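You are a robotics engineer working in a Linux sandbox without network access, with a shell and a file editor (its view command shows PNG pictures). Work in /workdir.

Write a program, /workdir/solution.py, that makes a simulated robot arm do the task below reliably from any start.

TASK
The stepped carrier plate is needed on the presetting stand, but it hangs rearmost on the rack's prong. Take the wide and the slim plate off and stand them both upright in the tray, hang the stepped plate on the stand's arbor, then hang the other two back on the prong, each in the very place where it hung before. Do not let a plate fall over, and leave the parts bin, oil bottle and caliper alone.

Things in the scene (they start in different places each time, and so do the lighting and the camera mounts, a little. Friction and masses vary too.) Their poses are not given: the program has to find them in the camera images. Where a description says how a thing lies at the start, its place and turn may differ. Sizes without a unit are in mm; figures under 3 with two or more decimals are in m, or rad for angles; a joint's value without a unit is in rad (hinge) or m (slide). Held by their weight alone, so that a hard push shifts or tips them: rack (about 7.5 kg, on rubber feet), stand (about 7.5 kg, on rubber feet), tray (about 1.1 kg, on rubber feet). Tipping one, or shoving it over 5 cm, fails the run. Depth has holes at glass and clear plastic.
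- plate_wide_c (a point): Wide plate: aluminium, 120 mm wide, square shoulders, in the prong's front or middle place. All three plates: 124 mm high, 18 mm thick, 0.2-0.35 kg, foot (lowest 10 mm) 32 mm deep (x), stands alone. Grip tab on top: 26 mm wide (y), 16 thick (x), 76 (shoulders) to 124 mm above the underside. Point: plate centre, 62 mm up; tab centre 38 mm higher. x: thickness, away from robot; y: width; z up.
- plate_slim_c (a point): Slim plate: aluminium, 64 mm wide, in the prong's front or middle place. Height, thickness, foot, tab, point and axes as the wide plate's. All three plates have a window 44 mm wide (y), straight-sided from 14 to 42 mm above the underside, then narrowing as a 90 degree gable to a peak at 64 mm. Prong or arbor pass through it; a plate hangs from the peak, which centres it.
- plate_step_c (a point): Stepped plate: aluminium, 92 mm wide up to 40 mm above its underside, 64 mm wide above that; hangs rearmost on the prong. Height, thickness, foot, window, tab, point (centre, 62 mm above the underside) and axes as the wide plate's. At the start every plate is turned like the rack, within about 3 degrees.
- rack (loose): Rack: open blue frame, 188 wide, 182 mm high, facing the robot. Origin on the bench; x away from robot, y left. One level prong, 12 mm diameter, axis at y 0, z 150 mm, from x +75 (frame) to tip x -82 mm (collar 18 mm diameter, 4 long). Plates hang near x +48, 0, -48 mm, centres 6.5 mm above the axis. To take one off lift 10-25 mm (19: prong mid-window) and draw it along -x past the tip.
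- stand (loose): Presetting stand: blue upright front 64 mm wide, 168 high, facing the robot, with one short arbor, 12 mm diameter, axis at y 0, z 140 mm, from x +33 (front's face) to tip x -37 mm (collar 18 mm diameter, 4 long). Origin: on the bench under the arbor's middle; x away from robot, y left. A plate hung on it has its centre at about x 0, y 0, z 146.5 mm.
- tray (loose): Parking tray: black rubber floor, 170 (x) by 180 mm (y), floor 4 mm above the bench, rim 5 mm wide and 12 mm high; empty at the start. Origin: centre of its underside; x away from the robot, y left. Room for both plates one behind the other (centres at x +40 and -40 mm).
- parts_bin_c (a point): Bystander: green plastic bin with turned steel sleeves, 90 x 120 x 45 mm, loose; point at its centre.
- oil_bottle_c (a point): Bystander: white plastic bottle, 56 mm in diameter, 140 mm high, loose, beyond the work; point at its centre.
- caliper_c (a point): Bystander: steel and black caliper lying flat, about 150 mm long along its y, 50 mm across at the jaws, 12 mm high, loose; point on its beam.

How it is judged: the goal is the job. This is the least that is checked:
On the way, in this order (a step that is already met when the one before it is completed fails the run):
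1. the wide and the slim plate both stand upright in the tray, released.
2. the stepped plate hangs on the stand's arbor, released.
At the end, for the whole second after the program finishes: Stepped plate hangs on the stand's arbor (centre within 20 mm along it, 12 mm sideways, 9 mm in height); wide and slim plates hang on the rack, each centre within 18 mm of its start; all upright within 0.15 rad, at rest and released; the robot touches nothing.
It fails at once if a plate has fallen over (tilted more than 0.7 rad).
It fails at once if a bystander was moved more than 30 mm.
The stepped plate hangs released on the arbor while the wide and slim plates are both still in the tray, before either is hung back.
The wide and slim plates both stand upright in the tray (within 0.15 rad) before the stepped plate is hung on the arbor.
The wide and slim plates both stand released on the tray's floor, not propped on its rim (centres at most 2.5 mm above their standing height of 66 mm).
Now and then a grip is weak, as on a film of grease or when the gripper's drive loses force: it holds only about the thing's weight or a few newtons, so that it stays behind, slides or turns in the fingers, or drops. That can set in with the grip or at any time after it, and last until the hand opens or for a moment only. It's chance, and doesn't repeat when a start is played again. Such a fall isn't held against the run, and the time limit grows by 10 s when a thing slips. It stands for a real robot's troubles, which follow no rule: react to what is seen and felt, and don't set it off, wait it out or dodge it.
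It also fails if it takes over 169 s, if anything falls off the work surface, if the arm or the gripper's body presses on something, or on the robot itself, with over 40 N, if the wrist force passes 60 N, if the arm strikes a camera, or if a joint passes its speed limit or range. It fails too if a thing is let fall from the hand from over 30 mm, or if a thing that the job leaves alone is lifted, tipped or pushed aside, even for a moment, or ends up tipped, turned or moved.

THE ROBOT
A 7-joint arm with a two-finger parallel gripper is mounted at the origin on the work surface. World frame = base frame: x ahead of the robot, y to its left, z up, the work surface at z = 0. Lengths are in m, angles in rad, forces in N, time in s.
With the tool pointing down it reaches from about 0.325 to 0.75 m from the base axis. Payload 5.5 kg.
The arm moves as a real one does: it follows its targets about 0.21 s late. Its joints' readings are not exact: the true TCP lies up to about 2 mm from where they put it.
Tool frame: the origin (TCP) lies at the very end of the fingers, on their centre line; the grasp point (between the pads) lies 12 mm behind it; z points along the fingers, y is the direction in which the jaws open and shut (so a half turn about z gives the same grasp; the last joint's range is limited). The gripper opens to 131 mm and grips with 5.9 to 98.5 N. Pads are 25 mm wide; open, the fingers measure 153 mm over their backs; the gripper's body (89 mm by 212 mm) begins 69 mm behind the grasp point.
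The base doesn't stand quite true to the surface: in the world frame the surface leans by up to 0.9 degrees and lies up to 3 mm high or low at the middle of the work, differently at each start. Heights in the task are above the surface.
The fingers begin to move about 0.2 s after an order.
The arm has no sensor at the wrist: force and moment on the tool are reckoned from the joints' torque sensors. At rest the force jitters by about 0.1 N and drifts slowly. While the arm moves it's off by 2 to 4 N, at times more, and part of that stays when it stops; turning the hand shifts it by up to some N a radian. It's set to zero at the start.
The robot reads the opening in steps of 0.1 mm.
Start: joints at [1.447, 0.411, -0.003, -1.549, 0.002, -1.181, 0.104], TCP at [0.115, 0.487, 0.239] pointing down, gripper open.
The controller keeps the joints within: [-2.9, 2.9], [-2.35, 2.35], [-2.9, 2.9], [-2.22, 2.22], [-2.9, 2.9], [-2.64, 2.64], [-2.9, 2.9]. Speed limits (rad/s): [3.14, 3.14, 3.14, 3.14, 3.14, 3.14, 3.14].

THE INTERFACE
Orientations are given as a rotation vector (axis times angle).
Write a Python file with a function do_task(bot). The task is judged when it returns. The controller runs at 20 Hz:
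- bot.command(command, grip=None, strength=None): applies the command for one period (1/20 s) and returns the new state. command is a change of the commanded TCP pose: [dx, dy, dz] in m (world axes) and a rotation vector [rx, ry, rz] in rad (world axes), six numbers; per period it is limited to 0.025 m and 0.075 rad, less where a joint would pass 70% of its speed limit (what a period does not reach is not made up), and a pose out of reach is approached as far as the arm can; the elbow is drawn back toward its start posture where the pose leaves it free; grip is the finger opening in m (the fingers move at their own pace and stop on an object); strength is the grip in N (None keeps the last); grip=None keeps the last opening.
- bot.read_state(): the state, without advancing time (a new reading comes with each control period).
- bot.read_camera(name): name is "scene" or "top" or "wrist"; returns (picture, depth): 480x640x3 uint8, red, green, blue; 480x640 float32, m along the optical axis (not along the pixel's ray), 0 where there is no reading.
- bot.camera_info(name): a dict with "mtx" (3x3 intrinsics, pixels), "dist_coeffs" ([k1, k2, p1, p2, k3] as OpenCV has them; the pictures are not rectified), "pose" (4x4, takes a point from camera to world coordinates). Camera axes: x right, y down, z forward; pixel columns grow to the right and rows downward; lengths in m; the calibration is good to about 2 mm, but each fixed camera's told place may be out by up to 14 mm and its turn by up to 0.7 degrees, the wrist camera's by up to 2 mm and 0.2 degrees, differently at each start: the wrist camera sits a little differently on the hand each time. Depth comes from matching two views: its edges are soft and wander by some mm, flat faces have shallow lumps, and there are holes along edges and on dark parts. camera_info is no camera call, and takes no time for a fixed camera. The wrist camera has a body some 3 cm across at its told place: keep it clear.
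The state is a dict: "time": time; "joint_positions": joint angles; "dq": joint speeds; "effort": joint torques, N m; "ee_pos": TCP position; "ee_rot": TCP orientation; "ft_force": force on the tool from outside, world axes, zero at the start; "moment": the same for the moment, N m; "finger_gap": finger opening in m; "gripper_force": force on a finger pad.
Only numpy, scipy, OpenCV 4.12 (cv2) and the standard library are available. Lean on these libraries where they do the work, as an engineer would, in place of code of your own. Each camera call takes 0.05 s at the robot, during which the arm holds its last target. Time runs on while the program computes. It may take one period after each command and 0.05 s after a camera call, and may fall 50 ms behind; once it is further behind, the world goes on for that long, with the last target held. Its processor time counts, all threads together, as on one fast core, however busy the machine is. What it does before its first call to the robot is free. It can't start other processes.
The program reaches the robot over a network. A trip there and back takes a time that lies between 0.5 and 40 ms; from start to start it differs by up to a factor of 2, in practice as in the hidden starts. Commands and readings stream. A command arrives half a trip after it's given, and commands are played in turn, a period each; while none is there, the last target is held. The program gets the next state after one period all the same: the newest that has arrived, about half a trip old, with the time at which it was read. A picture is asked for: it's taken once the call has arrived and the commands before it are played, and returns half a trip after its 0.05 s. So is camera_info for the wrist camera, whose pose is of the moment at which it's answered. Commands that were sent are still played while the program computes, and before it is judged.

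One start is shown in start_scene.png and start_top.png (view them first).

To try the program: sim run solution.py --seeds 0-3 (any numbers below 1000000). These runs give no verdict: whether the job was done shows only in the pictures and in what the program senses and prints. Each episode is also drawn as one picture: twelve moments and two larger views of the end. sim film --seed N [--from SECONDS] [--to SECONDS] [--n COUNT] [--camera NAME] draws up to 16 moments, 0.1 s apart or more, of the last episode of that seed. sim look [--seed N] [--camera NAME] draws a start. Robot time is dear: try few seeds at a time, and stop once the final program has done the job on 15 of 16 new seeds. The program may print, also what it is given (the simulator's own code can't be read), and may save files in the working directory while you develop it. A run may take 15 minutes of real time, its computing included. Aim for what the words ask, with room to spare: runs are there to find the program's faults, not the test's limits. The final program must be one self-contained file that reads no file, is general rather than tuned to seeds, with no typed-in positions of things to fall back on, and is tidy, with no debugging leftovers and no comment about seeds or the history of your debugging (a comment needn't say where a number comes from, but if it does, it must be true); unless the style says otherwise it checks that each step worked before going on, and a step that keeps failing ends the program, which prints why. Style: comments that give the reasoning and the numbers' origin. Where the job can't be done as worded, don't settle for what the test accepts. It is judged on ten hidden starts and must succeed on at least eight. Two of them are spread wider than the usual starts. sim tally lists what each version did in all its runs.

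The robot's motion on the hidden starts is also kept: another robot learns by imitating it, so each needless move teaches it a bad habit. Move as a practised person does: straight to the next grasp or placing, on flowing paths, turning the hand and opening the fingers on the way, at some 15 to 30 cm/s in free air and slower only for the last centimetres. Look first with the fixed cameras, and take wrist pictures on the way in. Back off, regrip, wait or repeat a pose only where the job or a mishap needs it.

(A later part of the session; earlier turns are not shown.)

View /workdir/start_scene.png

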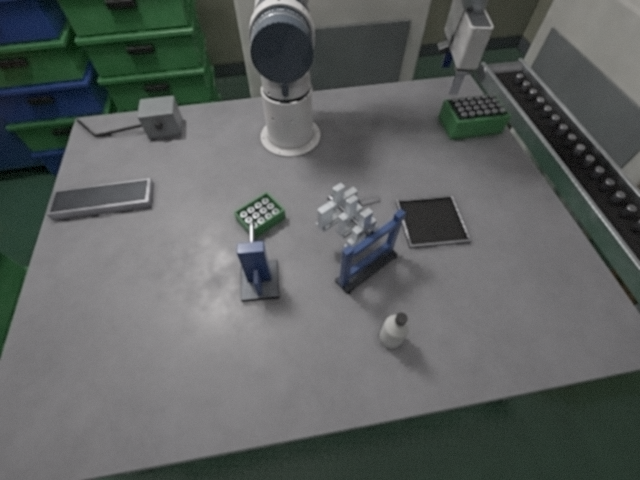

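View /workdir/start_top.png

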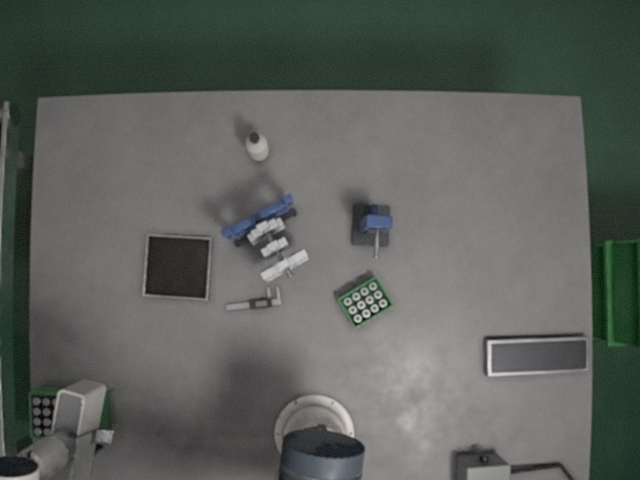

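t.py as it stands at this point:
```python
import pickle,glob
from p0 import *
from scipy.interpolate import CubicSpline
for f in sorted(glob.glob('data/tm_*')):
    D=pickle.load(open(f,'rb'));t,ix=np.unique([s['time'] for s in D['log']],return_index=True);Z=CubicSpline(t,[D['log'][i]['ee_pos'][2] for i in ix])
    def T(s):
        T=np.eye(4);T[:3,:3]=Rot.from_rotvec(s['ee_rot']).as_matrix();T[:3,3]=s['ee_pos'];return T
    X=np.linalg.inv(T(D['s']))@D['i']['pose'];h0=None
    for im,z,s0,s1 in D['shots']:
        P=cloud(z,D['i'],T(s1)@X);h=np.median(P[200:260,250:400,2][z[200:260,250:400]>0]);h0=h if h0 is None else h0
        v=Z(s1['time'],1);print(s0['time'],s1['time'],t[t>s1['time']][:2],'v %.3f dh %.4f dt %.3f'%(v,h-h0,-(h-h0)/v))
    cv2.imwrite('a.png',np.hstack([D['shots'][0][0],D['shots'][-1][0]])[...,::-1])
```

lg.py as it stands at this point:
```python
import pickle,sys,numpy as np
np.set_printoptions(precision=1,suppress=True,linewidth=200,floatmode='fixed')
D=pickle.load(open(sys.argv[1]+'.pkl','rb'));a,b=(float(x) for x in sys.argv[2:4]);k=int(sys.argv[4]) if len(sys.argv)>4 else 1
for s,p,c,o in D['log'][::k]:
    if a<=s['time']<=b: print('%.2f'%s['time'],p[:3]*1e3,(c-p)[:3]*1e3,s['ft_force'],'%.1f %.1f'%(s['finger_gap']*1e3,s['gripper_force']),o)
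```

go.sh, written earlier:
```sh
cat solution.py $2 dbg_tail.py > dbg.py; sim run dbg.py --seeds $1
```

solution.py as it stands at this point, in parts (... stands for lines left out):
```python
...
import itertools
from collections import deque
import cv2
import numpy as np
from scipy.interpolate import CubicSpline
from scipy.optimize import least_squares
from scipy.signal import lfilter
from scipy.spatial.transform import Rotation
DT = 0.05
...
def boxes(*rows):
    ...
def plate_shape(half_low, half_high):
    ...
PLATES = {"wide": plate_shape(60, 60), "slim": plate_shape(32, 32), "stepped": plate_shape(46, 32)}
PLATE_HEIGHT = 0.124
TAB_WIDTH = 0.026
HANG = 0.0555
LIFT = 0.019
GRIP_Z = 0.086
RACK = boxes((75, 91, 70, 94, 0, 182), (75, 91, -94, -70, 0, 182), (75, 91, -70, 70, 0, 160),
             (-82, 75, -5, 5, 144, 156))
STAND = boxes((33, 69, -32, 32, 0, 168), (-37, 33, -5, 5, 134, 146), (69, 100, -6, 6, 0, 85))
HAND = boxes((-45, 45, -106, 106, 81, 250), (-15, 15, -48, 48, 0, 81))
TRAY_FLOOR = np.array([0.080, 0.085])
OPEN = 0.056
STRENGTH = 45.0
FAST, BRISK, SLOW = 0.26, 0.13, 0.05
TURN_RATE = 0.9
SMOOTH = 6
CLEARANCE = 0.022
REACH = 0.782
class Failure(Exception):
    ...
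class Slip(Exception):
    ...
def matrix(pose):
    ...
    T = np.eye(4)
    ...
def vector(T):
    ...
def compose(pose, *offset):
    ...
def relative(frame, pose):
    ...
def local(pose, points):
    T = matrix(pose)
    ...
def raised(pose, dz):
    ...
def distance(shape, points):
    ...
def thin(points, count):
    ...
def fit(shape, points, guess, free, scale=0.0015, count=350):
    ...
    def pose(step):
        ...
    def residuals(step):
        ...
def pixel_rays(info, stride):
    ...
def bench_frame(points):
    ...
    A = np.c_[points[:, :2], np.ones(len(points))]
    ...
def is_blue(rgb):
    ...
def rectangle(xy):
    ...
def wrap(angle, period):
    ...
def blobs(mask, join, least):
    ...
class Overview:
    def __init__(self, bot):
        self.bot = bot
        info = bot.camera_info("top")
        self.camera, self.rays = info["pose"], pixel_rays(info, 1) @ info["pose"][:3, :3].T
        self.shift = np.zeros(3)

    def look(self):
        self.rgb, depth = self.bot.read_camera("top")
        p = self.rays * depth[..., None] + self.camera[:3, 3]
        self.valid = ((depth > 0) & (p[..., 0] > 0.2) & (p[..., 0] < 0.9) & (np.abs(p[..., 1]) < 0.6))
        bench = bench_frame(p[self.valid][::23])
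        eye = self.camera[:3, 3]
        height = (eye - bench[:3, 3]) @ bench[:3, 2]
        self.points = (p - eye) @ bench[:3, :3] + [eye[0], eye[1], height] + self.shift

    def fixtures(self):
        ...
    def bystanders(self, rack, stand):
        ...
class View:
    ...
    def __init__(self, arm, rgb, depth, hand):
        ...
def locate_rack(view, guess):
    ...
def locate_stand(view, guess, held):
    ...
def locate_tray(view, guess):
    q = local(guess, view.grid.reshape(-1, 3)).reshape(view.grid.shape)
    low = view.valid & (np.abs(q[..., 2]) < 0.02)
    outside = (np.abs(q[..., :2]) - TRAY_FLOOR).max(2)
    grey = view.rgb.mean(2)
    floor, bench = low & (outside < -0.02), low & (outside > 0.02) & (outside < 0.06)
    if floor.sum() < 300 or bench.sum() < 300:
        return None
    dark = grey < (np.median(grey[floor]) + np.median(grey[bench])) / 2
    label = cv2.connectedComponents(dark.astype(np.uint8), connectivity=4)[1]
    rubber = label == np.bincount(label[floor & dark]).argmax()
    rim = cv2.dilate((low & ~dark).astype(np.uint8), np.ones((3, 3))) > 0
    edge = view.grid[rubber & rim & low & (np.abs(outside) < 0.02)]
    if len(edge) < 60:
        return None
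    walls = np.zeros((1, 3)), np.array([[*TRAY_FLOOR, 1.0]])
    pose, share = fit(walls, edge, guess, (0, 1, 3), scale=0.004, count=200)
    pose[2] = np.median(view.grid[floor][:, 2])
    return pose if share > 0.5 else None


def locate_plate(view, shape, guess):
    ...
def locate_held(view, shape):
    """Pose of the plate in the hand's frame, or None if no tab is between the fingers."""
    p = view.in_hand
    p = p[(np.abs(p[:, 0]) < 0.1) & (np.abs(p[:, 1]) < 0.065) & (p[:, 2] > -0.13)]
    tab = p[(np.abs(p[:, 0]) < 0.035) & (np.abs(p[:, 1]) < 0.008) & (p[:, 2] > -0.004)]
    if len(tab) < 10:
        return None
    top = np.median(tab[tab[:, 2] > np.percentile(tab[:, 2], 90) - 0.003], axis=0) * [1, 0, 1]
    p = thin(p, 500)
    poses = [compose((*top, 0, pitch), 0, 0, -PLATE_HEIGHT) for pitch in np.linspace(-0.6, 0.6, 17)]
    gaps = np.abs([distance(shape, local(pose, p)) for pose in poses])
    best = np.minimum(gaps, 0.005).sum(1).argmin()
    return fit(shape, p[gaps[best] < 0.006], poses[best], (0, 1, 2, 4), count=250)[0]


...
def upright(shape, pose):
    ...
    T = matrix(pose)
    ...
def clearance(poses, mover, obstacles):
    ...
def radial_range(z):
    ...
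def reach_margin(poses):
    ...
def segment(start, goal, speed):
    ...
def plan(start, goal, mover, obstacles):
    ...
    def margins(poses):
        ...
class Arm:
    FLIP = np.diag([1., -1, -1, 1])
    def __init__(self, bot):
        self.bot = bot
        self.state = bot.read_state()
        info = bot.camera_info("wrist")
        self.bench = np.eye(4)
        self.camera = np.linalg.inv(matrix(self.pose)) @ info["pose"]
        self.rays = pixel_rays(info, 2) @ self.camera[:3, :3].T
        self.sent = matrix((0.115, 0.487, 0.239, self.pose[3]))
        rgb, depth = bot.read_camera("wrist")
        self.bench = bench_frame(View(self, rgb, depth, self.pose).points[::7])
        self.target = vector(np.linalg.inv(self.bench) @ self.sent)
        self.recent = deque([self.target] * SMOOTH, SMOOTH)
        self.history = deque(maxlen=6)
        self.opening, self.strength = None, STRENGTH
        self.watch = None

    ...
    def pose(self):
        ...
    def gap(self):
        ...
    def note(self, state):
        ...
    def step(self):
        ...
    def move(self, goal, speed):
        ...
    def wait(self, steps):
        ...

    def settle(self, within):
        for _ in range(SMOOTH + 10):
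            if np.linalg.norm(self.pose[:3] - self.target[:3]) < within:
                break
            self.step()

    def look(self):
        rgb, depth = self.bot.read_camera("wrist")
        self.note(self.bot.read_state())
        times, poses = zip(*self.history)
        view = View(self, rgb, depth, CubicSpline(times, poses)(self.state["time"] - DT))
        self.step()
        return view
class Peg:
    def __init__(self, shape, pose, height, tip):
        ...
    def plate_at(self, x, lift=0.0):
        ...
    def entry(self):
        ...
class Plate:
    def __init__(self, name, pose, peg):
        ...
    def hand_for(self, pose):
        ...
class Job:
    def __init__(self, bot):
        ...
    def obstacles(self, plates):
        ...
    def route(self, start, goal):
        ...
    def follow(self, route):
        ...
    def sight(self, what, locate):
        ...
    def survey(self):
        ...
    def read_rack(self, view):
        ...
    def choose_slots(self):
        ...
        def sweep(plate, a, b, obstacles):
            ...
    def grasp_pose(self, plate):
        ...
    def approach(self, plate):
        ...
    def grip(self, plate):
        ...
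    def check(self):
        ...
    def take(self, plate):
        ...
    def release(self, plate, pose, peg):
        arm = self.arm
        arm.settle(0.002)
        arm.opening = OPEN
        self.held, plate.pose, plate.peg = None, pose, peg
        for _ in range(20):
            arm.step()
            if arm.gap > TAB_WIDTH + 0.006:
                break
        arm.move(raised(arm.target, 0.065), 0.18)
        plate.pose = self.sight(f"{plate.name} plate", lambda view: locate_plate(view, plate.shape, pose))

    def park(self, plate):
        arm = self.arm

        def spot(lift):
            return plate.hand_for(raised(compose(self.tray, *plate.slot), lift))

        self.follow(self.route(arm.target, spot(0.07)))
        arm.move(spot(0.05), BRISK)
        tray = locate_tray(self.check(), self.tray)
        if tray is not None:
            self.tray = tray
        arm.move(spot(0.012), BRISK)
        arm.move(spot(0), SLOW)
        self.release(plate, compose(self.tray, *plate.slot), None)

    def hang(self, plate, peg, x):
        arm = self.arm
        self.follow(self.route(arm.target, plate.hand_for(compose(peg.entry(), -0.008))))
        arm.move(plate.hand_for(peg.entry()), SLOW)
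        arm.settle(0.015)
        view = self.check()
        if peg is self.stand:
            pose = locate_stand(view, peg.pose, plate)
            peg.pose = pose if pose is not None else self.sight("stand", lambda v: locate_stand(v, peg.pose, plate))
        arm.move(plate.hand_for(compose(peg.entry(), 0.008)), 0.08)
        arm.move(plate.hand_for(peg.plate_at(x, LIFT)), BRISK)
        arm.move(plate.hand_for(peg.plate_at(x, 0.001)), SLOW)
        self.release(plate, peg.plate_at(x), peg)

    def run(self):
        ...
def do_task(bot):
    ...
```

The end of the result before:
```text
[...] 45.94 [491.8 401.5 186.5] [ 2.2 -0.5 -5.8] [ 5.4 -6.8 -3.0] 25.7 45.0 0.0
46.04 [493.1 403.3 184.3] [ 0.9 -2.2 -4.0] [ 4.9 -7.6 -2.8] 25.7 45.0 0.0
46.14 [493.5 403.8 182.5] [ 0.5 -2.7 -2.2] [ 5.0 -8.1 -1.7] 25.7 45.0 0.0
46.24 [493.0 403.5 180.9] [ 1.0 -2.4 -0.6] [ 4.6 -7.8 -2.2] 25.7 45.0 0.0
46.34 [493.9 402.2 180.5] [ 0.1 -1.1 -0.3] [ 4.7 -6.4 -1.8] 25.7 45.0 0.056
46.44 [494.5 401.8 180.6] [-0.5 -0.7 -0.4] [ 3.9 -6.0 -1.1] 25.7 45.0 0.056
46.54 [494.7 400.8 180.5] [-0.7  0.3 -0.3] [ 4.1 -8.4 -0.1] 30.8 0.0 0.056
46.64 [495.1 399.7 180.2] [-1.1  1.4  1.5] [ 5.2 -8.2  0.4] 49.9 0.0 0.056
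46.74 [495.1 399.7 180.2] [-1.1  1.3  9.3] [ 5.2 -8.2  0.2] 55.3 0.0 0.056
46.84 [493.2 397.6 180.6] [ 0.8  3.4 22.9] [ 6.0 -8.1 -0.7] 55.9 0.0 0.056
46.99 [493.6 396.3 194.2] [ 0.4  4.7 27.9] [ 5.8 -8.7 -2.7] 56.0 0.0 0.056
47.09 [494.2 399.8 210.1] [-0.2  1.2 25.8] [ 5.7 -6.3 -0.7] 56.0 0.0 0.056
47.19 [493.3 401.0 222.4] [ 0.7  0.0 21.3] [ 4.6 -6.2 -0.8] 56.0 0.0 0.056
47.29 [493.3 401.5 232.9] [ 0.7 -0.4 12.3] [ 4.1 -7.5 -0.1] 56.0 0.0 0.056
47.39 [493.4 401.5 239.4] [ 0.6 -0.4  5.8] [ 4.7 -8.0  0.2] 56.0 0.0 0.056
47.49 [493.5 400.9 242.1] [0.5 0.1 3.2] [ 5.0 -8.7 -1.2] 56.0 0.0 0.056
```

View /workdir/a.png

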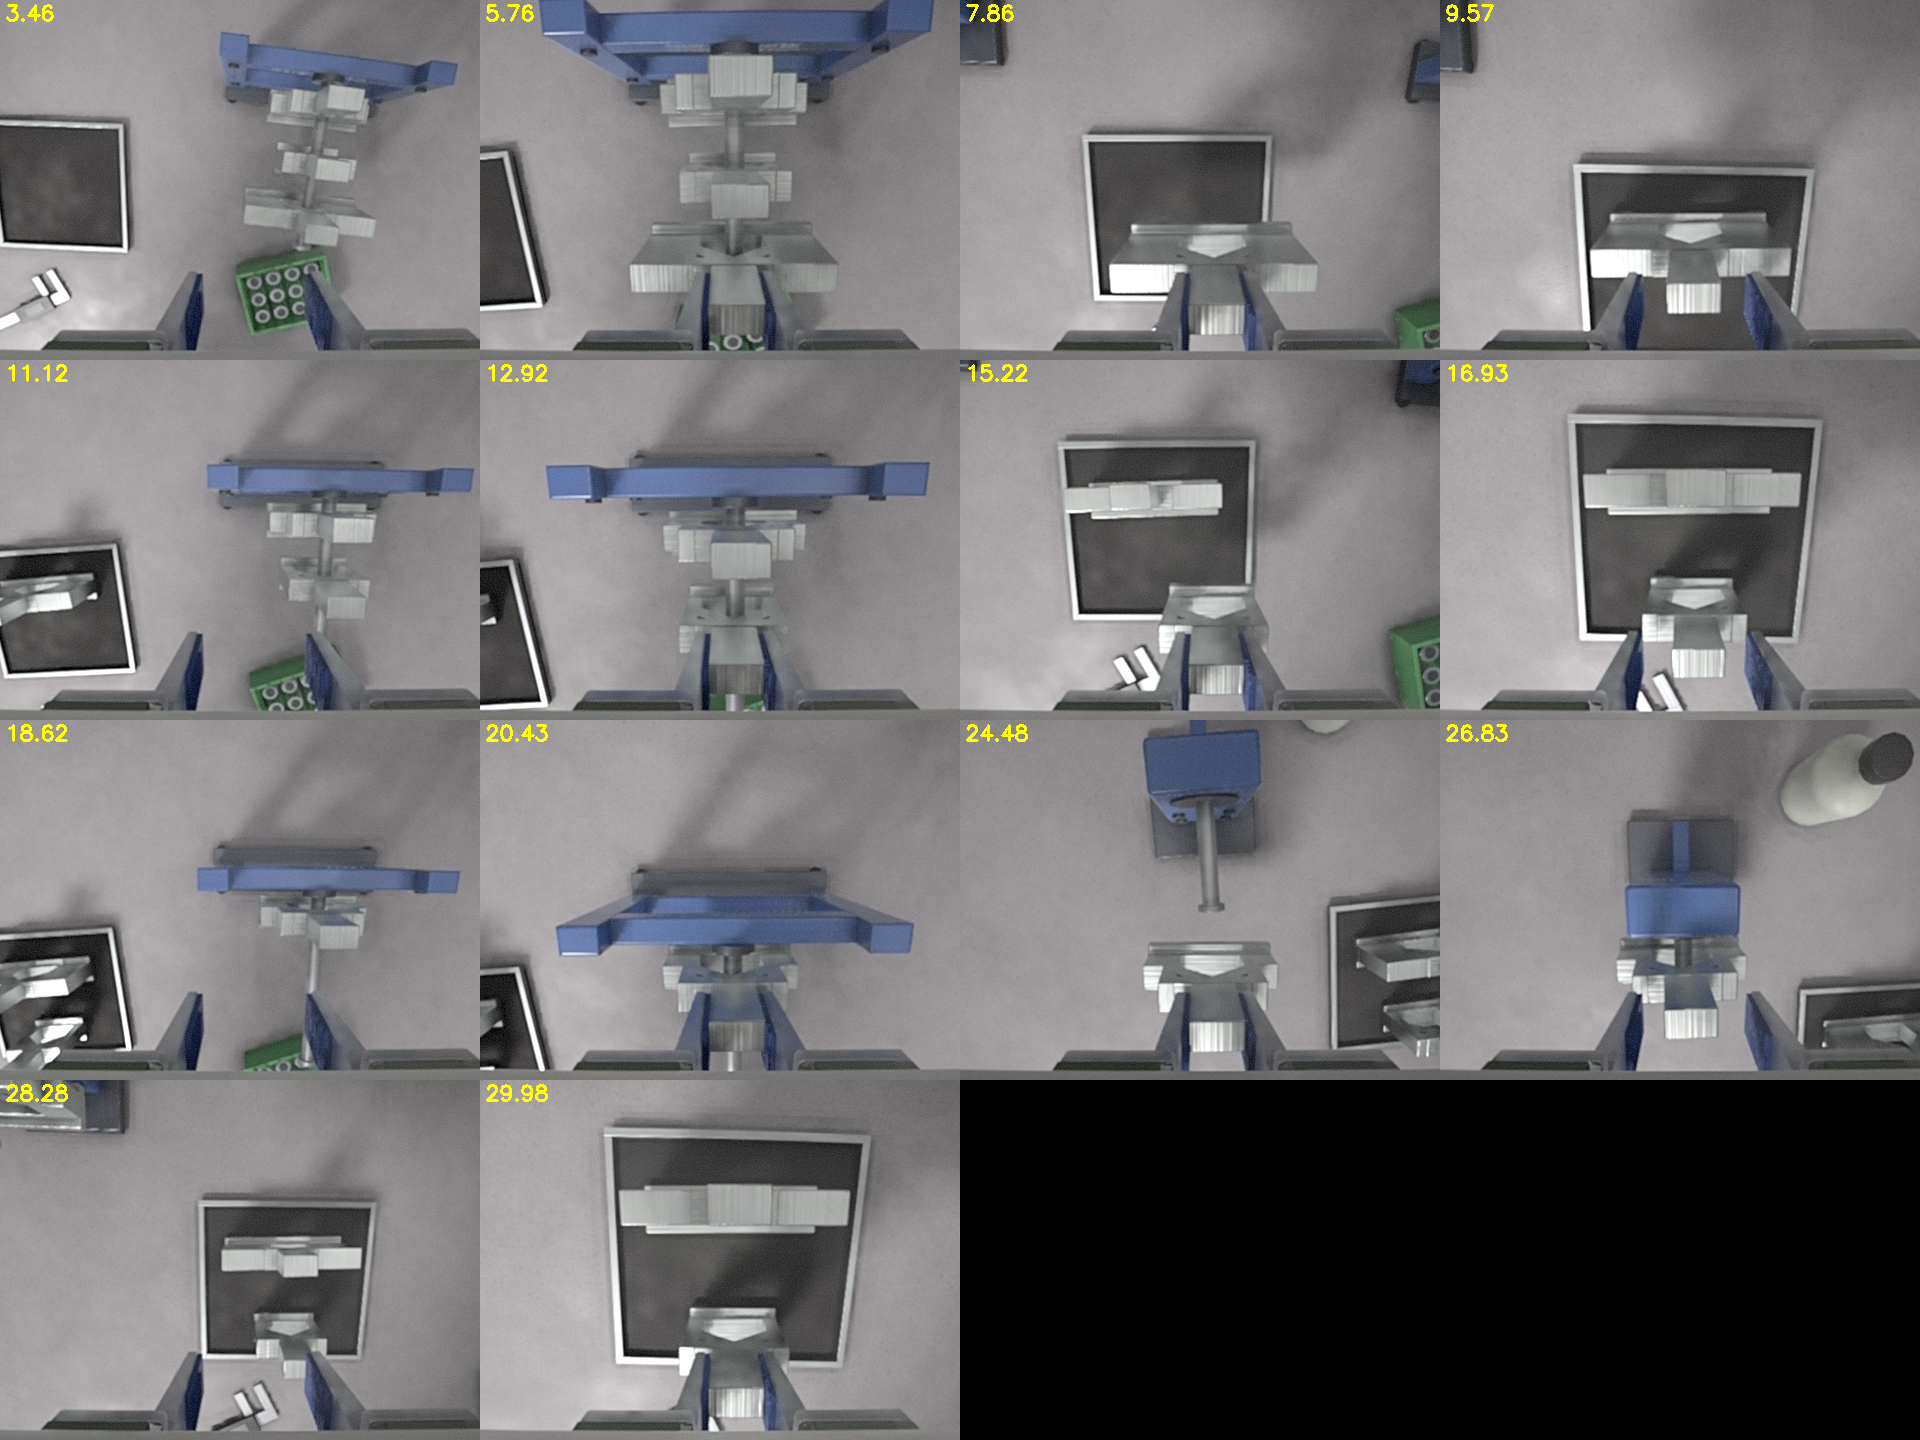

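```bash
cd /workdir; sim film --seed 0 --from 46.2 --to 48.8 --n 12 --camera wrist; cat > off.py <<'E'
import pickle,glob,numpy as np,types
from solution import *
import solution as S
np.set_printoptions(precision=4,suppress=True,linewidth=200)
def load(n): return pickle.load(open(n if n.endswith('pkl') else n+'.pkl','rb'))
def view(D,t):
    s=min(D['shots'],key=lambda s:abs(s[0]-t));a=types.SimpleNamespace(camera=D['cam'][0],rays=D['cam'][1],gap=s[4])
    return View(a,s[1],s[2],s[3])
E
cat > t.py <<'E'
from off import *
for f in sorted(glob.glob('data/cap*')):
    d=load(f);s=d['state'];(im,z),i=d['wrist']
    T=np.eye(4);T[:3,:3]=Rotation.from_rotvec(s['ee_rot']).as_matrix();T[:3,3]=s['ee_pos'];C=np.linalg.inv(T@Arm.FLIP)@i['pose']
    p=(pixel_rays(i,1)@C[:3,:3].T*z[...,None]+C[:3,3])
    m=(z>0)&is_blue(im)&(p[...,2]>0.003)&(p[...,2]<0.04)&(abs(p[...,0])<0.012);q=p[m]
    a,b=np.median(q[q[:,1]>0,1]),np.median(q[q[:,1]<0,1]);print(len(q),(a+b)/2,a-b)
f0=S.fit
def g(*a,**k):
    r=f0(*a,**k);print('fit',r,len(a[1]));return r
S.fit=g
D=load('data/r_215381516')
for t in (7.86,15.22,16.93): v=view(D,t);print(locate_tray(v,D['fix'][2]),D['fix'][2])
print(D['fix'][3])
E
python3 t.py
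```

```text
picture: /workdir/pics/part_0_0.png
2552 0.00010537124172761703 0.13104835908267023
2431 0.00019507452049651736 0.1308587239367321
2454 0.0005299460580529616 0.13130196166603403
2664 0.000636566330677095 0.13063375785978576
2489 0.00207608821529702 0.13024251824372715
2213 -1.8074505806722763e-05 0.1312636366788099
2207 0.0010396154502921584 0.13130808899483873
2445 4.91644963792337e-05 0.13088131653452745
fit (array([ 0.5064,  0.0874,  0.004 , -0.021 ,  0.    ,  0.    ]), np.float64(0.435)) 485
None [0.4934 0.0924 0.004  0.0189 0.     0.    ]
fit (array([ 0.5035,  0.0871,  0.004 , -0.0029,  0.    ,  0.    ]), np.float64(0.33)) 516
None [0.4934 0.0924 0.004  0.0189 0.     0.    ]
fit (array([0.4993, 0.0903, 0.004 , 0.0007, 0.    , 0.    ]), np.float64(1.0)) 371
[0.4993 0.0903 0.0023 0.0007 0.     0.    ] [0.4934 0.0924 0.004  0.0189 0.     0.    ]
[((array([[0.    , 0.    , 0.0699]]), array([[0.0394, 0.0382, 0.0749]])), array([0.7774, 0.1878, 0.    , 1.3356, 0.    , 0.    ])), ((array([[0.    , 0.    , 0.0175]]), array([[0.0626, 0.0171, 0.0225]])), array([ 0.4033, -0.2167,  0.    ,  1.8968,  0.    ,  0.    ])), ((array([[0.    , 0.    , 0.0178]]), array([[0.0676, 0.0388, 0.0228]])), array([ 0.3496, -0.229 ,  0.    ,  2.0018,  0.    ,  0.    ])), ((array([[0.    , 0.    , 0.0183]]), array([[0.0784, 0.0241, 0.0233]])), array([ 0.2209, -0.545 ,  0.    ,  1.5707,  0.    ,  0.    ]))]
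```

View /workdir/pics/part_0_0.png

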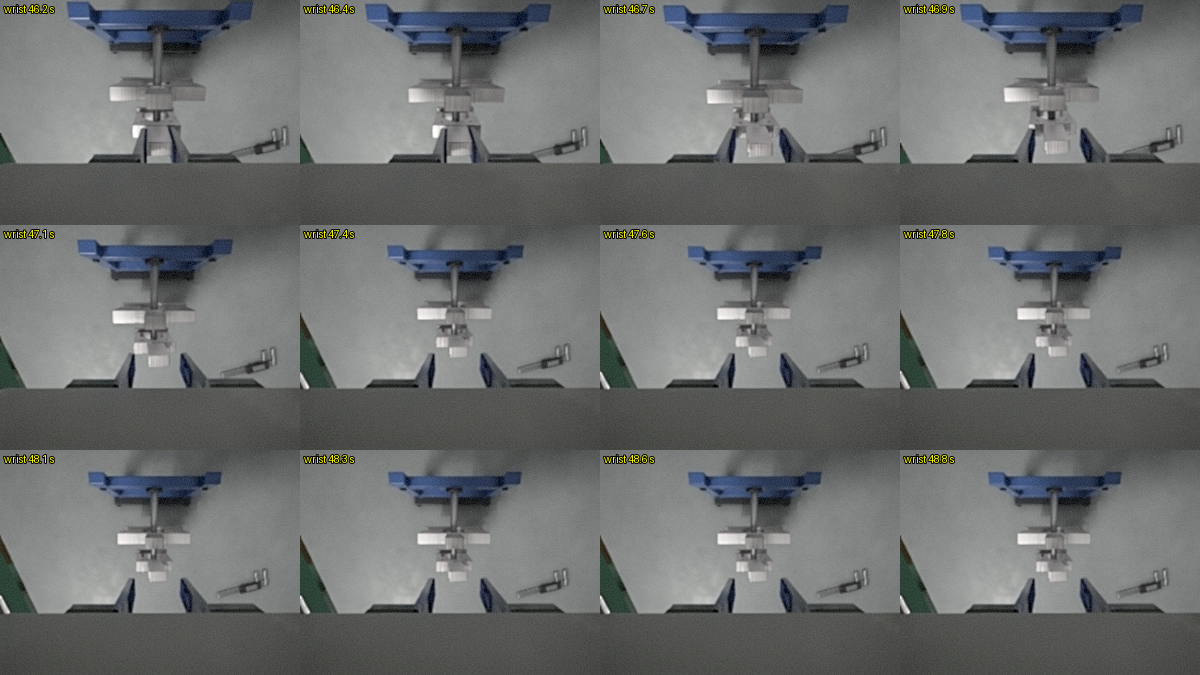

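```bash
cd /workdir; python3 - <<'E'
s=open('solution.py').read()
s=s.replace('''    label = cv2.connectedComponents(dark.astype(np.uint8), connectivity=4)[1]
    rubber = label == np.bincount(label[floor & dark]).argmax()
''','''    label = cv2.connectedComponents((dark & low).astype(np.uint8), connectivity=4)[1]
    rubber = np.isin(label, label[floor & dark])
''')
s=s.replace("poses[best], (0, 1, 2, 4), count=250)","poses[best], (0, 2, 4), count=250)")
s=s.replace('''        self.bench = bench_frame(View(''','''        p = self.rays * depth[::2, ::2, None] + self.camera[:3, 3]
        y = p[is_blue(rgb[::2, ::2]) & (np.abs(p[..., 2] - 0.022) < 0.018) & (np.abs(p[..., 0]) < 0.012), 1]
        if min(np.sum(y > 0), np.sum(y < 0)) > 50:
            self.camera[1, 3] -= (np.median(y[y > 0]) + np.median(y[y < 0])) / 2
        self.bench = bench_frame(View(''')
s=s.replace('''        arm.settle(0.002)
        arm.opening = OPEN
''','''        arm.lower(plate.hand_for(pose), 7.0 if peg else 4.0)
        arm.opening = OPEN
''')
s=s.replace('''        arm.move(spot(0.012), BRISK)
        arm.move(spot(0), SLOW)
''','''        arm.move(spot(0.012), BRISK)
''')
s=s.replace('''        arm.move(plate.hand_for(peg.plate_at(x, 0.001)), SLOW)
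''','')
s=s.replace('''    def look(self):
        rgb, depth = self.bot.read_camera("wrist")''','''    def lower(self, goal, press):
        self.move(raised(goal, 0.002), SLOW)
        free = []
        for _ in range(40):
            force = self.state["ft_force"][2]
            if self.pose[2] > goal[2] + 0.003 or len(free) < 3:
                free.append(force)
            elif force - np.median(free[-6:]) > press:
                self.target = np.r_[goal[:2], max(self.target[2], self.pose[2] - 0.002), goal[3:]]
                return True
            self.target = np.r_[goal[:2], max(self.target[2] - 0.0006, goal[2] - 0.007), goal[3:]]
            self.step()
        return False

    def look(self):
        rgb, depth = self.bot.read_camera("wrist")''')
open('solution.py','w').write(s)
E
python3 t.py | tail -7
cat > mon.py <<'E'

def _mon(job):
    def w():
        a=job.arm
        if job.held and a.state['time']>getattr(job,'_n',0) and np.linalg.norm(a.target[:3]-a.pose[:3])>0.02:
            job._n=a.state['time']+0.45
            v=a.look();g=locate_held(v,job.held.shape)
            if g is None or abs(g[2]+GRIP_Z)>0.005 or abs(g[4])>0.06: _P('!! slip',g,a.gap,a.state['gripper_force'])
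    return w
_r=Job.run
def _run(s): s.arm.watch=_mon(s);_r(s)
Job.run=_run
E
rm data/r_*; bash go.sh 2-7 mon.py
```

```text
fit (array([0.4981, 0.09  , 0.004 , 0.0057, 0.    , 0.    ]), np.float64(0.985)) 208
[0.4981 0.09   0.0023 0.0057 0.     0.    ] [0.4934 0.0924 0.004  0.0189 0.     0.    ]
fit (array([0.4996, 0.0902, 0.004 , 0.0012, 0.    , 0.    ]), np.float64(1.0)) 264
[0.4996 0.0902 0.0024 0.0012 0.     0.    ] [0.4934 0.0924 0.004  0.0189 0.     0.    ]
fit (array([0.4993, 0.0903, 0.004 , 0.0007, 0.    , 0.    ]), np.float64(1.0)) 371
[0.4993 0.0903 0.0023 0.0007 0.     0.    ] [0.4934 0.0924 0.004  0.0189 0.     0.    ]
[((array([[0.    , 0.    , 0.0699]]), array([[0.0394, 0.0382, 0.0749]])), array([0.7774, 0.1878, 0.    , 1.3356, 0.    , 0.    ])), ((array([[0.    , 0.    , 0.0175]]), array([[0.0626, 0.0171, 0.0225]])), array([ 0.4033, -0.2167,  0.    ,  1.8968,  0.    ,  0.    ])), ((array([[0.    , 0.    , 0.0178]]), array([[0.0676, 0.0388, 0.0228]])), array([ 0.3496, -0.229 ,  0.    ,  2.0018,  0.    ,  0.    ])), ((array([[0.    , 0.    , 0.0183]]), array([[0.0784, 0.0241, 0.0233]])), array([ 0.2209, -0.545 ,  0.    ,  1.5707,  0.    ,  0.    ]))]
seed 2: stopped at 40.85 s: the program stopped with an error, or used up its computing time (40.85 s, 0.07 s of it while the program computed)
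  peaks (forces smoothed over 0.04 s; joint_speed as a share of its limit): {'wrist_N': 41.0, 'joint_speed': 0.25}
  printed:
    Traceback (most recent call last):
      File "/workdir/dbg.py", line 765, in do_task
        pickle.dump(_D,open(name+'.pkl','wb'));open(name+'.txt','w').write('\n'.join(_D['ev'])+'\n');print(name)
        ~~~~~~~~~~~^^^^^^^^^^^^^^^^^^^^^^^^^^^
    OSError: [Errno 27] File too large
    wide home -0.0508 rel [-0.048   0.0038  0.0948 -0.005   0.      0.0328] slot [0.04 0.   0.  ]
    slim home 0.0009 rel [ 0.0031  0.0071  0.0949 -0.0176  0.      0.0518] slot [-0.04  0.    0.  ]
    stepped home 0.0487 rel [ 0.0015  0.0044  0.0848 -0.0005  0.      0.0532] slot None
seed 3: stopped at 45.03 s: the program stopped with an error, or used up its computing time (45.03 s, 0.07 s of it while the program computed)
  peaks (forces smoothed over 0.04 s; joint_speed as a share of its limit): {'wrist_N': 20.79, 'joint_speed': 0.29}
  printed:
    Traceback (most recent call last):
      File "/workdir/dbg.py", line 765, in do_task
        pickle.dump(_D,open(name+'.pkl','wb'));open(name+'.txt','w').write('\n'.join(_D['ev'])+'\n');print(name)
        ~~~~~~~~~~~^^^^^^^^^^^^^^^^^^^^^^^^^^^
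    OSError: [Errno 27] File too large
    slim home -0.0493 rel [-0.0469  0.0045  0.0957 -0.0112  0.      0.0488] slot [0.04 0.   0.  ]
    wide home -0.0025 rel [-0.0004  0.007   0.0961 -0.0013  0.      0.0646] slot [-0.04  0.    0.  ]
    stepped home 0.0485 rel [ 0.0023  0.0013  0.0846 -0.0261  0.     -0.015 ] slot None
seed 4: stopped at 45.50 s: the program stopped with an error, or used up its computing time (45.5 s, 0.07 s of it while the program computed)
  peaks (forces smoothed over 0.04 s; joint_speed as a share of its limit): {'wrist_N': 26.35, 'joint_speed': 0.27}
  printed:
    Traceback (most recent call last):
      File "/workdir/dbg.py", line 765, in do_task
        pickle.dump(_D,open(name+'.pkl','wb'));open(name+'.txt','w').write('\n'.join(_D['ev'])+'\n');print(name)
        ~~~~~~~~~~~^^^^^^^^^^^^^^^^^^^^^^^^^^^
    OSError: [Errno 27] File too large
    slim home -0.0478 rel [-0.0464  0.0037  0.0947  0.0079  0.      0.0667] slot [0.04 0.   0.  ]
    wide home -0.0012 rel [0.0003 0.0043 0.095  0.0069 0.     0.0628] slot [-0.04  0.    0.  ]
    stepped home 0.0497 rel [ 0.0021  0.0015  0.0847 -0.0056 -0.      0.0274] slot None
     11.07     locate_plate None 0ms
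     39.88 !! slip [ 0.0295  0.     -0.0826  0.     -0.2582  0.    ] 0.025833000000000002 45.007562041282654
seed 5: stopped at 50.40 s: the program stopped with an error, or used up its computing time (50.4 s, 0.07 s of it while the program computed)
  peaks (forces smoothed over 0.04 s; joint_speed as a share of its limit): {'wrist_N': 40.57, 'joint_speed': 0.25}
  printed:
    Traceback (most recent call last):
      File "/workdir/dbg.py", line 765, in do_task
        pickle.dump(_D,open(name+'.pkl','wb'));open(name+'.txt','w').write('\n'.join(_D['ev'])+'\n');print(name)
        ~~~~~~~~~~~^^^^^^^^^^^^^^^^^^^^^^^^^^^
    OSError: [Errno 27] File too large
    wide home -0.0523 rel [-0.0506  0.0028  0.0948 -0.0018  0.      0.0104] slot [0.04 0.   0.  ]
    slim home -0.0040 rel [-0.0031  0.0038  0.095  -0.0065  0.      0.0337] slot [-0.04  0.    0.  ]
    stepped home 0.0498 rel [0.0011 0.0018 0.0846 0.0212 0.     0.0368] slot None
seed 6: stopped at 49.32 s: the program stopped with an error, or used up its computing time (49.32 s)
  peaks (forces smoothed over 0.04 s; joint_speed as a share of its limit): {'wrist_N': 24.04, 'joint_speed': 0.2}
  printed:
    Traceback (most recent call last):
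      File "/workdir/dbg.py", line 765, in do_task
        pickle.dump(_D,open(name+'.pkl','wb'));open(name+'.txt','w').write('\n'.join(_D['ev'])+'\n');print(name)
        ~~~~~~~~~~~^^^^^^^^^^^^^^^^^^^^^^^^^^^
    OSError: [Errno 27] File too large
    slim home -0.0511 rel [-0.0486  0.0013  0.0945 -0.0076  0.      0.0251] slot [0.04 0.   0.  ]
    wide home 0.0015 rel [0.0039 0.0045 0.0948 0.0038 0.     0.0516] slot [-0.04  0.    0.  ]
    stepped home 0.0501 rel [ 0.0013 -0.0012  0.0861  0.0423  0.      0.0026] slot None
     43.15 !! slip [ 0.03    0.     -0.0839  0.     -0.2344  0.    ] 0.025724 45.00603675842285
seed 7: stopped at 41.86 s: the program stopped with an error, or used up its computing time (41.86 s, 0.05 s of it while the program computed)
  peaks (forces smoothed over 0.04 s; joint_speed as a share of its limit): {'wrist_N': 36.53, 'joint_speed': 0.34}
  printed:
    Traceback (most recent call last):
      File "/workdir/dbg.py", line 765, in do_task
        pickle.dump(_D,open(name+'.pkl','wb'));open(name+'.txt','w').write('\n'.join(_D['ev'])+'\n');print(name)
        ~~~~~~~~~~~^^^^^^^^^^^^^^^^^^^^^^^^^^^
    OSError: [Errno 27] File too large
    slim home -0.0516 rel [-0.0504  0.0006  0.0957  0.011   0.      0.0064] slot [0.04 0.   0.  ]
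    wide home -0.0012 rel [-0.0005  0.0013  0.096  -0.0045  0.      0.0033] slot [-0.04  0.    0.  ]
    stepped home 0.0482 rel [ 0.0011  0.0013  0.085  -0.0156  0.      0.0252] slot None
      2.51     locate_rack None 2ms
seed 2 drawn, picture: /workdir/pics/film_21_2.png
seed 3 drawn, picture: /workdir/pics/film_21_3.png
seed 4 drawn, picture: /workdir/pics/film_21_4.png
seed 5 drawn, picture: /workdir/pics/film_21_5.png
seed 6 drawn, picture: /workdir/pics/film_21_6.png
seed 7 drawn, picture: /workdir/pics/film_21_7.png
6 run
```

```bash
cd /workdir; ls -la data/r_*; cat > rec.py <<'E'
import pickle,glob,numpy as np
for f in glob.glob('data/r_*.pkl'):
    u=pickle._Unpickler(open(f,'rb'))
    try: u.load()
    except Exception as e: pass
    st=[x for m in u.metastack for x in m]+u.stack
    log=st[st.index('log')+1] if False else [x for x in st if isinstance(x,list) and len(x)>300][0]
    shots=[x for x in st if isinstance(x,tuple) and len(x)==5]
    pickle.dump({'log':log,'shots':shots},open(f.replace('r_','q_'),'wb'))
    F=np.array([s[0]['ft_force'] for s in log]);t=np.array([s[0]['time'] for s in log])
    from scipy.ndimage import median_filter
    d=np.linalg.norm(F-median_filter(F,(41,1)),axis=1)
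    print(f,t[-1],[(round(t[i],2),round(d[i])) for i in range(1,len(t)-1) if d[i]>9 and d[i]>=d[max(0,i-8):i+8].max()])
E
python3 rec.py | sed 's/np.float64//g'
```

```text
-rw-r--r-- 1 agent agent 67108864 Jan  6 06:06 data/r_215559943.pkl
-rw-r--r-- 1 agent agent 67108864 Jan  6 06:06 data/r_215563158.pkl
-rw-r--r-- 1 agent agent 67108864 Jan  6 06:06 data/r_215569571.pkl
-rw-r--r-- 1 agent agent 67108864 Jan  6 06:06 data/r_215575773.pkl
-rw-r--r-- 1 agent agent 67108864 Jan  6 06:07 data/r_215639599.pkl
-rw-r--r-- 1 agent agent 67108864 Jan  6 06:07 data/r_215649195.pkl
data/r_215559943.pkl 44.975 [((9.96), 23), ((13.36), 14), ((17.68), 23), ((20.93), 14), ((28.02), 19), ((36.24), 24), ((43.92), 16)]
data/r_215649195.pkl 49.2667 [((3.81), 11), ((9.43), 27), ((19.5), 28), ((29.52), 25), ((38.74), 16), ((42.99), 12), ((48.27), 17)]
data/r_215569571.pkl 50.35 [((9.61), 31), ((19.6), 46), ((23.9), 9), ((30.53), 22), ((39.77), 22), ((49.3), 15)]
data/r_215639599.pkl 41.8083 [((4.52), 9), ((8.68), 26), ((16.22), 42), ((19.77), 10), ((26.31), 26), ((33.63), 22), ((40.81), 16)]
data/r_215575773.pkl 40.8 [((8.23), 23), ((11.38), 13), ((15.25), 46), ((18.7), 18), ((25.02), 20), ((29.12), 11), ((33.08), 17), ((39.75), 15)]
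data/r_215563158.pkl 45.45 [((4.23), 12), ((9.11), 21), ((17.8), 19), ((26.93), 30), ((36.37), 23), ((39.72), 12), ((44.45), 17)]
```

```bash
cd /workdir; python3 lg.py data/q_215575773 14.3 15.9; echo; python3 lg.py data/q_215563158 35.3 37.2; echo; python3 lg.py data/q_215563158 38.9 40.3;  python3 lg.py data/q_215563158 3.3 4.6
```

```text
14.30 [417.3 179.4 124.1] [ -0.6  -0.8 -18.9] [-1.8 -0.3 -1.8] 25.7 45.0 0.0
14.40 [417.1 180.1 114.4] [ -0.3  -1.4 -13.6] [-1.4 -0.8 -1.1] 25.7 45.0 0.0
14.45 [416.8 179.5 109.9] [  0.1  -0.9 -12.4] [-1.8 -1.3 -3.0] 25.7 45.0 0.0
14.50 [416.4 178.9 106.2] [  0.5  -0.2 -11.5] [-1.6 -2.2 -3.1] 25.7 45.0 0.0
14.55 [416.7 178.7 103.1] [  0.2   0.0 -10.2] [-1.7 -1.4 -2.4] 25.7 45.0 0.0
14.60 [416.9 178.7 100.3] [-0.0 -0.0 -8.8] [-1.1 -0.1 -1.7] 25.7 45.0 0.0
14.65 [416.9 178.7  97.8] [-0.0 -0.0 -7.4] [-0.4 -0.9 -1.9] 25.7 45.0 0.0
14.70 [416.8 178.6  95.6] [ 0.0  0.0 -6.0] [-0.8 -1.9 -3.0] 25.7 45.0 0.0
14.75 [416.8 178.6  93.7] [ 0.1  0.1 -5.1] [-0.8 -1.1 -3.6] 25.7 45.0 0.0
14.80 [416.8 178.5  92.2] [ 0.1  0.2 -4.2] [-2.1 -1.1 -3.6] 25.7 45.0 0.0
14.85 [416.9 178.5  90.9] [ 0.0  0.2 -3.5] [-1.9 -1.5 -3.2] 25.7 45.0 0.0
14.90 [416.9 178.5  89.9] [ 0.0  0.2 -3.0] [-1.7 -1.5 -3.1] 25.7 45.0 0.0
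14.95 [416.9 178.5  88.9] [ 0.0  0.2 -2.7] [-1.5 -1.3 -3.0] 25.7 45.0 0.0
15.00 [416.9 178.5  88.1] [ 0.0  0.2 -2.5] [-2.1 -0.7 -1.6] 25.7 45.0 0.0
15.05 [417.4 178.4  88.0] [-0.5  0.3 -3.0] [-4.9 -0.0 14.9] 25.7 45.0 0.056
15.10 [417.5 178.4  87.9] [-0.6  0.3 -3.0] [-7.2 -0.3 24.6] 25.7 45.0 0.056
15.15 [417.6 178.4  87.9] [-0.7  0.3 -2.9] [-9.3  0.3 33.2] 25.7 45.0 0.056
15.20 [417.7 178.4  87.8] [-0.8  0.3 -2.8] [-10.5   0.2  39.6] 25.7 45.0 0.056
15.25 [417.7 178.4  87.8] [-0.8  0.3 -2.5] [-10.9   0.6  44.0] 25.7 45.0 0.056
15.30 [416.9 178.2  85.8] [-0.0  0.4 -0.3] [-3.3 -0.1 -0.7] 30.8 0.0 0.056
15.35 [416.5 178.1  84.9] [0.4 0.5 1.0] [-2.5 -0.2 -0.3] 40.2 0.0 0.056
15.40 [417.0 178.5  85.2] [-0.1  0.2  2.3] [-0.6  0.2  2.0] 49.9 0.0 0.056
15.45 [416.0 177.9  84.7] [0.9 0.8 5.9] [-2.7 -0.5  0.8] 53.8 0.0 0.056
15.50 [416.4 177.9  85.1] [ 0.5  0.8 10.2] [-1.3  0.7  1.6] 55.3 0.0 0.056
15.55 [415.2 177.3  85.4] [ 1.7  1.4 16.1] [-1.9  0.6  2.1] 55.7 0.0 0.056
15.60 [413.2 176.2  86.0] [ 3.7  2.4 23.2] [-2.6  0.3 -0.5] 55.9 0.0 0.056
15.65 [413.0 176.1  89.2] [ 3.9  2.6 29.3] [-3.2 -0.4 -1.8] 55.9 0.0 0.056
15.75 [414.7 177.1 101.9] [ 2.2  1.5 25.9] [-3.8 -1.7 -2.1] 56.0 0.0 0.056
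15.80 [415.8 177.7 109.3] [ 1.1  0.9 26.2] [-2.9 -0.4 -1.2] 56.0 0.0 0.056
15.85 [416.1 178.1 115.5] [ 1.5 -0.4 27.9] [-2.6  0.4 -0.7] 56.0 0.0 0.056
15.90 [415.7 178.0 121.3] [ 3.5 -2.2 30.1] [-2.6  0.5 -0.6] 56.0 0.0 0.056

35.32 [500.1  84.7 195.6] [16.5  6.3  0.3] [ 1.0  3.5 -2.3] 25.7 45.0 0.0
35.37 [505.2  86.7 195.3] [15.6  5.9  0.2] [ 1.9  2.9 -2.8] 25.7 45.0 0.0
35.42 [509.1  88.2 194.9] [14.8  5.6 -0.2] [ 0.4  3.2 -3.3] 25.7 45.0 0.0
35.47 [512.7  89.5 194.7] [13.3  5.1 -1.3] [ 0.1  4.5 -4.0] 25.7 45.0 0.0
35.52 [516.2  90.6 194.5] [10.8  4.3 -2.6] [-0.6  4.3 -3.3] 25.7 45.0 0.0
35.57 [519.4  91.8 193.9] [ 7.6  3.2 -4.1] [-0.9  4.4 -3.3] 25.7 45.0 0.0
35.62 [521.8  92.7 193.0] [ 5.1  2.2 -5.2] [-0.1  3.9 -2.5] 25.7 45.0 0.0
35.67 [523.2  93.3 191.7] [ 3.8  1.6 -6.3] [-0.2  4.5 -2.6] 25.7 45.0 0.0
35.72 [523.4  93.5 190.1] [ 3.6  1.5 -6.9] [ 0.5  4.7 -1.8] 25.7 45.0 0.0
35.77 [523.5  93.5 188.4] [ 3.4  1.4 -7.0] [-0.9  4.9 -1.1] 25.7 45.0 0.0
35.82 [525.1  94.0 186.9] [ 1.9  1.0 -7.0] [-0.1  5.1 -1.6] 25.7 45.0 0.0
35.87 [526.6  94.5 185.7] [ 0.3  0.5 -7.0] [-0.4  5.0 -1.0] 25.7 45.0 0.0
35.92 [527.9  94.9 184.5] [-0.9  0.1 -6.7] [-0.6  5.5 -1.1] 25.7 45.0 0.0
35.97 [528.5  95.0 183.1] [-1.5 -0.1 -5.9] [ 0.2  5.2 -0.7] 25.7 45.0 0.0
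36.02 [528.1  95.0 181.4] [-1.2 -0.0 -4.8] [ 1.1  5.4 -1.3] 25.7 45.0 0.0
36.07 [527.5  95.1 179.9] [-0.6 -0.1 -3.9] [-0.1  8.5  2.1] 25.7 45.0 0.0
36.12 [527.4  95.7 179.1] [-0.4 -0.7 -3.7] [-0.1  9.4  4.2] 25.7 45.0 0.0
36.17 [527.4  96.3 178.3] [-0.5 -1.3 -3.5] [-1.0 10.8  7.5] 25.7 45.0 0.056
36.22 [527.4  96.6 177.7] [-0.4 -1.6 -2.9] [-2.0 12.5 10.3] 25.7 45.0 0.056
36.27 [527.4  96.9 177.4] [-0.4 -1.9 -2.4] [-3.5 12.9 15.4] 25.7 45.0 0.056
36.32 [527.3  96.8 177.3] [-0.4 -1.9 -2.2] [-4.4 13.5 17.9] 25.7 45.1 0.056
36.37 [527.3  96.8 177.2] [-0.4 -1.9 -1.8] [-4.7 12.9 20.2] 25.7 45.1 0.056
36.42 [527.9  95.5 176.4] [-0.9 -0.6 -0.5] [0.5 5.9 0.7] 30.8 0.0 0.056
36.47 [527.5  94.1 175.4] [-0.6  0.9  0.9] [ 2.1  3.8 -0.6] 40.2 0.0 0.056
36.52 [527.5  94.4 175.5] [-0.6  0.5  2.4] [ 2.0  5.1 -0.2] 49.9 0.0 0.056
36.57 [527.5  94.5 175.5] [-0.6  0.4  5.5] [ 2.0  5.2 -0.1] 53.8 0.0 0.056
36.62 [527.4  94.1 175.4] [-0.5  0.8 10.2] [ 2.4  4.7 -0.2] 55.3 0.0 0.056
36.67 [526.3  93.9 175.5] [ 0.6  1.1 16.3] [3.0 5.4 0.1] 55.7 0.0 0.056
36.72 [523.9  93.7 175.7] [ 3.1  1.3 23.9] [ 1.6  4.8 -2.4] 55.9 0.0 0.056
36.77 [522.9  93.8 178.1] [ 4.0  1.2 30.8] [ 2.0  4.7 -3.4] 55.9 0.0 0.056
36.87 [525.0  94.0 191.4] [ 1.9  0.9 26.7] [ 0.5  4.3 -2.1] 56.0 0.0 0.056
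36.92 [526.3  94.2 199.3] [ 0.7  0.8 26.5] [ 2.5  4.8 -1.0] 56.0 0.0 0.056
36.97 [526.8  94.3 206.1] [ 0.7  2.8 26.0] [ 2.4  4.4 -1.4] 56.0 0.0 0.056
37.02 [526.6  94.5 212.1] [ 1.8  7.0 24.5] [ 2.6  5.0 -1.1] 56.0 0.0 0.056
37.07 [526.8  95.0 218.3] [ 3.0 13.0 21.5] [ 1.6  4.2 -2.8] 56.0 0.0 0.056
37.12 [527.7  96.4 224.2] [ 4.1 20.2 17.1] [ 1.0  4.0 -3.1] 56.0 0.0 0.056
37.17 [529.1  98.2 229.3] [ 5.1 29.3 12.0] [ 1.7  1.7 -3.2] 56.0 0.0 0.056

38.92 [585.4 356.2 109.7] [  0.3  -0.9 -19.5] [ 2.3  6.0 -1.5] 56.0 0.0 0.056
38.98 [585.5 355.6 104.1] [  0.2  -0.3 -16.1] [ 1.7  4.9 -0.9] 56.0 0.0 0.056
39.02 [585.4 355.3  99.3] [  0.3  -0.1 -12.3] [3.1 5.8 0.8] 56.0 0.0 0.056
39.08 [585.3 355.2  95.3] [ 0.5  0.0 -8.3] [3.6 5.6 1.6] 56.0 0.0 0.056
39.12 [585.2 355.2  92.3] [ 0.5  0.1 -5.4] [4.0 7.1 2.2] 56.0 0.0 0.0
39.17 [585.2 355.2  90.4] [ 0.5  0.1 -3.4] [3.2 7.0 2.2] 56.0 0.0 0.0
39.23 [585.3 355.2  89.2] [ 0.4  0.1 -2.2] [2.9 6.3 2.4] 56.0 0.0 0.0
39.27 [585.6 355.1  88.6] [ 0.2  0.2 -1.6] [2.5 6.0 2.3] 56.0 0.0 0.0
39.33 [585.7 354.9  88.2] [-0.0  0.3 -1.3] [2.3 6.2 1.9] 56.0 0.0 0.0
39.38 [585.8 354.7  88.0] [-0.1  0.5 -1.0] [2.2 6.2 2.0] 50.9 0.0 0.0
39.42 [585.9 354.5  87.8] [-0.1  0.7 -0.8] [2.4 6.7 2.2] 41.4 0.0 0.0
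39.48 [585.9 354.3  87.6] [-0.2  1.0 -0.6] [2.3 7.1 1.9] 30.5 0.0 0.0
39.52 [586.0 354.2  87.6] [-0.3  1.0 -0.6] [1.9 7.5 2.5] 25.8 45.0 0.0
39.58 [586.0 354.2  87.6] [-0.3  1.0 -0.6] [2.3 6.4 4.6] 25.8 45.0 0.0
39.62 [586.1 354.2  87.5] [-0.3  1.0  0.5] [1.8 6.3 7.1] 25.8 45.0 0.0
39.67 [586.1 354.3  87.5] [-0.4  1.0  2.8] [1.0 5.7 9.8] 25.8 45.0 0.0
39.73 [586.2 354.3  87.5] [-0.5  1.0  6.1] [ 0.4  5.7 11.1] 25.8 45.0 0.0
39.83 [586.0 354.2  87.5] [-0.3  1.0 10.6] [ 2.0  6.7 10.4] 25.8 45.0 0.0
39.88 [585.6 354.2  87.6] [ 0.1  1.0 15.0] [5.3 8.4 5.9] 25.8 45.0 0.0
39.92 [583.9 353.5  87.6] [ 1.9  1.7 20.5] [1.6 7.1 0.2] 25.8 45.0 0.0
40.02 [580.8 352.6  92.2] [ 4.9  2.6 21.4] [ 0.7  6.1 -4.0] 25.8 45.0 0.0
40.08 [582.5 353.5  98.1] [ 3.3  1.7 20.0] [ 1.9  6.3 -3.0] 25.8 45.0 0.0
40.12 [584.4 354.3 104.0] [-0.3 -0.1 18.6] [ 2.8  6.3 -3.6] 25.8 45.0 0.0
40.17 [585.1 354.3 108.7] [-4.1 -2.4 18.3] [ 3.0  7.1 -3.4] 25.8 45.0 0.0
40.23 [584.5 353.8 112.8] [-8.4 -5.2 19.9] [ 2.8  5.6 -4.6] 25.8 45.0 0.0
3.33 [483.1  81.8 226.1] [ -1.5  -3.3 -26.1] [2.8 4.9 2.8] 56.0 0.0 0.056
3.38 [482.7  80.9 219.8] [ -1.1  -2.4 -26.2] [3.5 4.8 1.8] 56.0 0.0 0.056
3.43 [482.4  80.2 213.4] [ -0.8  -1.7 -25.2] [4.9 3.4 1.7] 56.0 0.0 0.056
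3.48 [482.2  79.8 207.1] [ -0.6  -1.3 -23.2] [4.3 4.9 1.1] 56.0 0.0 0.056
3.53 [481.9  79.5 201.0] [ -0.3  -0.9 -20.3] [2.8 4.8 1.7] 56.0 0.0 0.056
3.58 [481.7  79.3 195.4] [ -0.1  -0.8 -16.9] [2.8 4.2 0.9] 56.0 0.0 0.056
3.63 [481.5  79.2 190.5] [  0.1  -0.7 -13.0] [4.0 5.7 0.4] 56.0 0.0 0.056
3.68 [481.4  78.9 186.4] [ 0.2 -0.4 -8.9] [3.0 5.7 0.2] 56.0 0.0 0.056
3.73 [481.3  78.7 183.3] [ 0.3 -0.2 -5.8] [2.2 5.0 1.1] 56.0 0.0 0.0
3.78 [481.3  78.5 181.2] [ 0.3 -0.0 -3.7] [2.0 6.2 1.1] 56.0 0.0 0.0
3.83 [481.4  78.4 179.9] [ 0.2  0.1 -2.4] [1.4 5.9 1.9] 56.0 0.0 0.0
3.88 [481.6  78.3 179.1] [ 0.0  0.2 -1.6] [1.5 5.9 1.4] 56.0 0.0 0.0
3.93 [481.6  78.3 178.3] [-0.0  0.2 -0.8] [1.7 6.0 1.5] 56.0 0.0 0.0
3.98 [481.5  78.2 177.5] [ 0.1  0.3 -0.0] [1.6 6.1 1.6] 50.9 0.0 0.0
4.03 [481.3  78.1 176.9] [0.3 0.4 0.6] [1.6 6.0 1.5] 41.4 0.0 0.0
4.08 [481.2  78.1 176.4] [0.4 0.4 1.1] [1.4 5.5 1.4] 30.5 0.0 0.0
4.13 [480.8  78.5 175.9] [0.8 0.0 1.6] [0.0 6.3 7.4] 25.7 44.9 0.0
4.18 [480.7  78.4 175.7] [0.9 0.1 1.8] [-1.5  7.4 11.3] 25.7 44.9 0.0
4.23 [480.4  78.3 175.4] [1.2 0.2 2.7] [-1.7  6.6 12.6] 25.7 44.9 0.0
4.28 [480.1  78.1 175.1] [1.5 0.3 4.2] [-1.9  6.4 10.8] 25.7 44.9 0.0
4.33 [480.2  78.2 175.2] [1.5 0.2 6.0] [-1.2  6.3  9.8] 25.7 44.9 0.0
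4.38 [480.7  78.4 175.7] [ 1.0 -0.1  8.0] [-0.9  6.7  8.1] 25.7 44.9 0.0
4.43 [481.2  78.6 176.2] [ 0.5 -0.4 10.6] [0.2 6.8 1.5] 25.7 44.9 0.0
4.48 [481.2  78.4 176.9] [ 0.5 -0.3 13.0] [ 2.2  5.0 -3.6] 25.7 44.9 0.0
4.53 [480.0  77.5 178.5] [ 1.8  0.5 13.9] [ 2.0  4.8 -4.1] 25.7 44.9 0.0
4.58 [478.6  76.7 180.7] [ 3.2  1.2 13.6] [ 0.9  5.3 -3.9] 25.7 44.9 0.0
```

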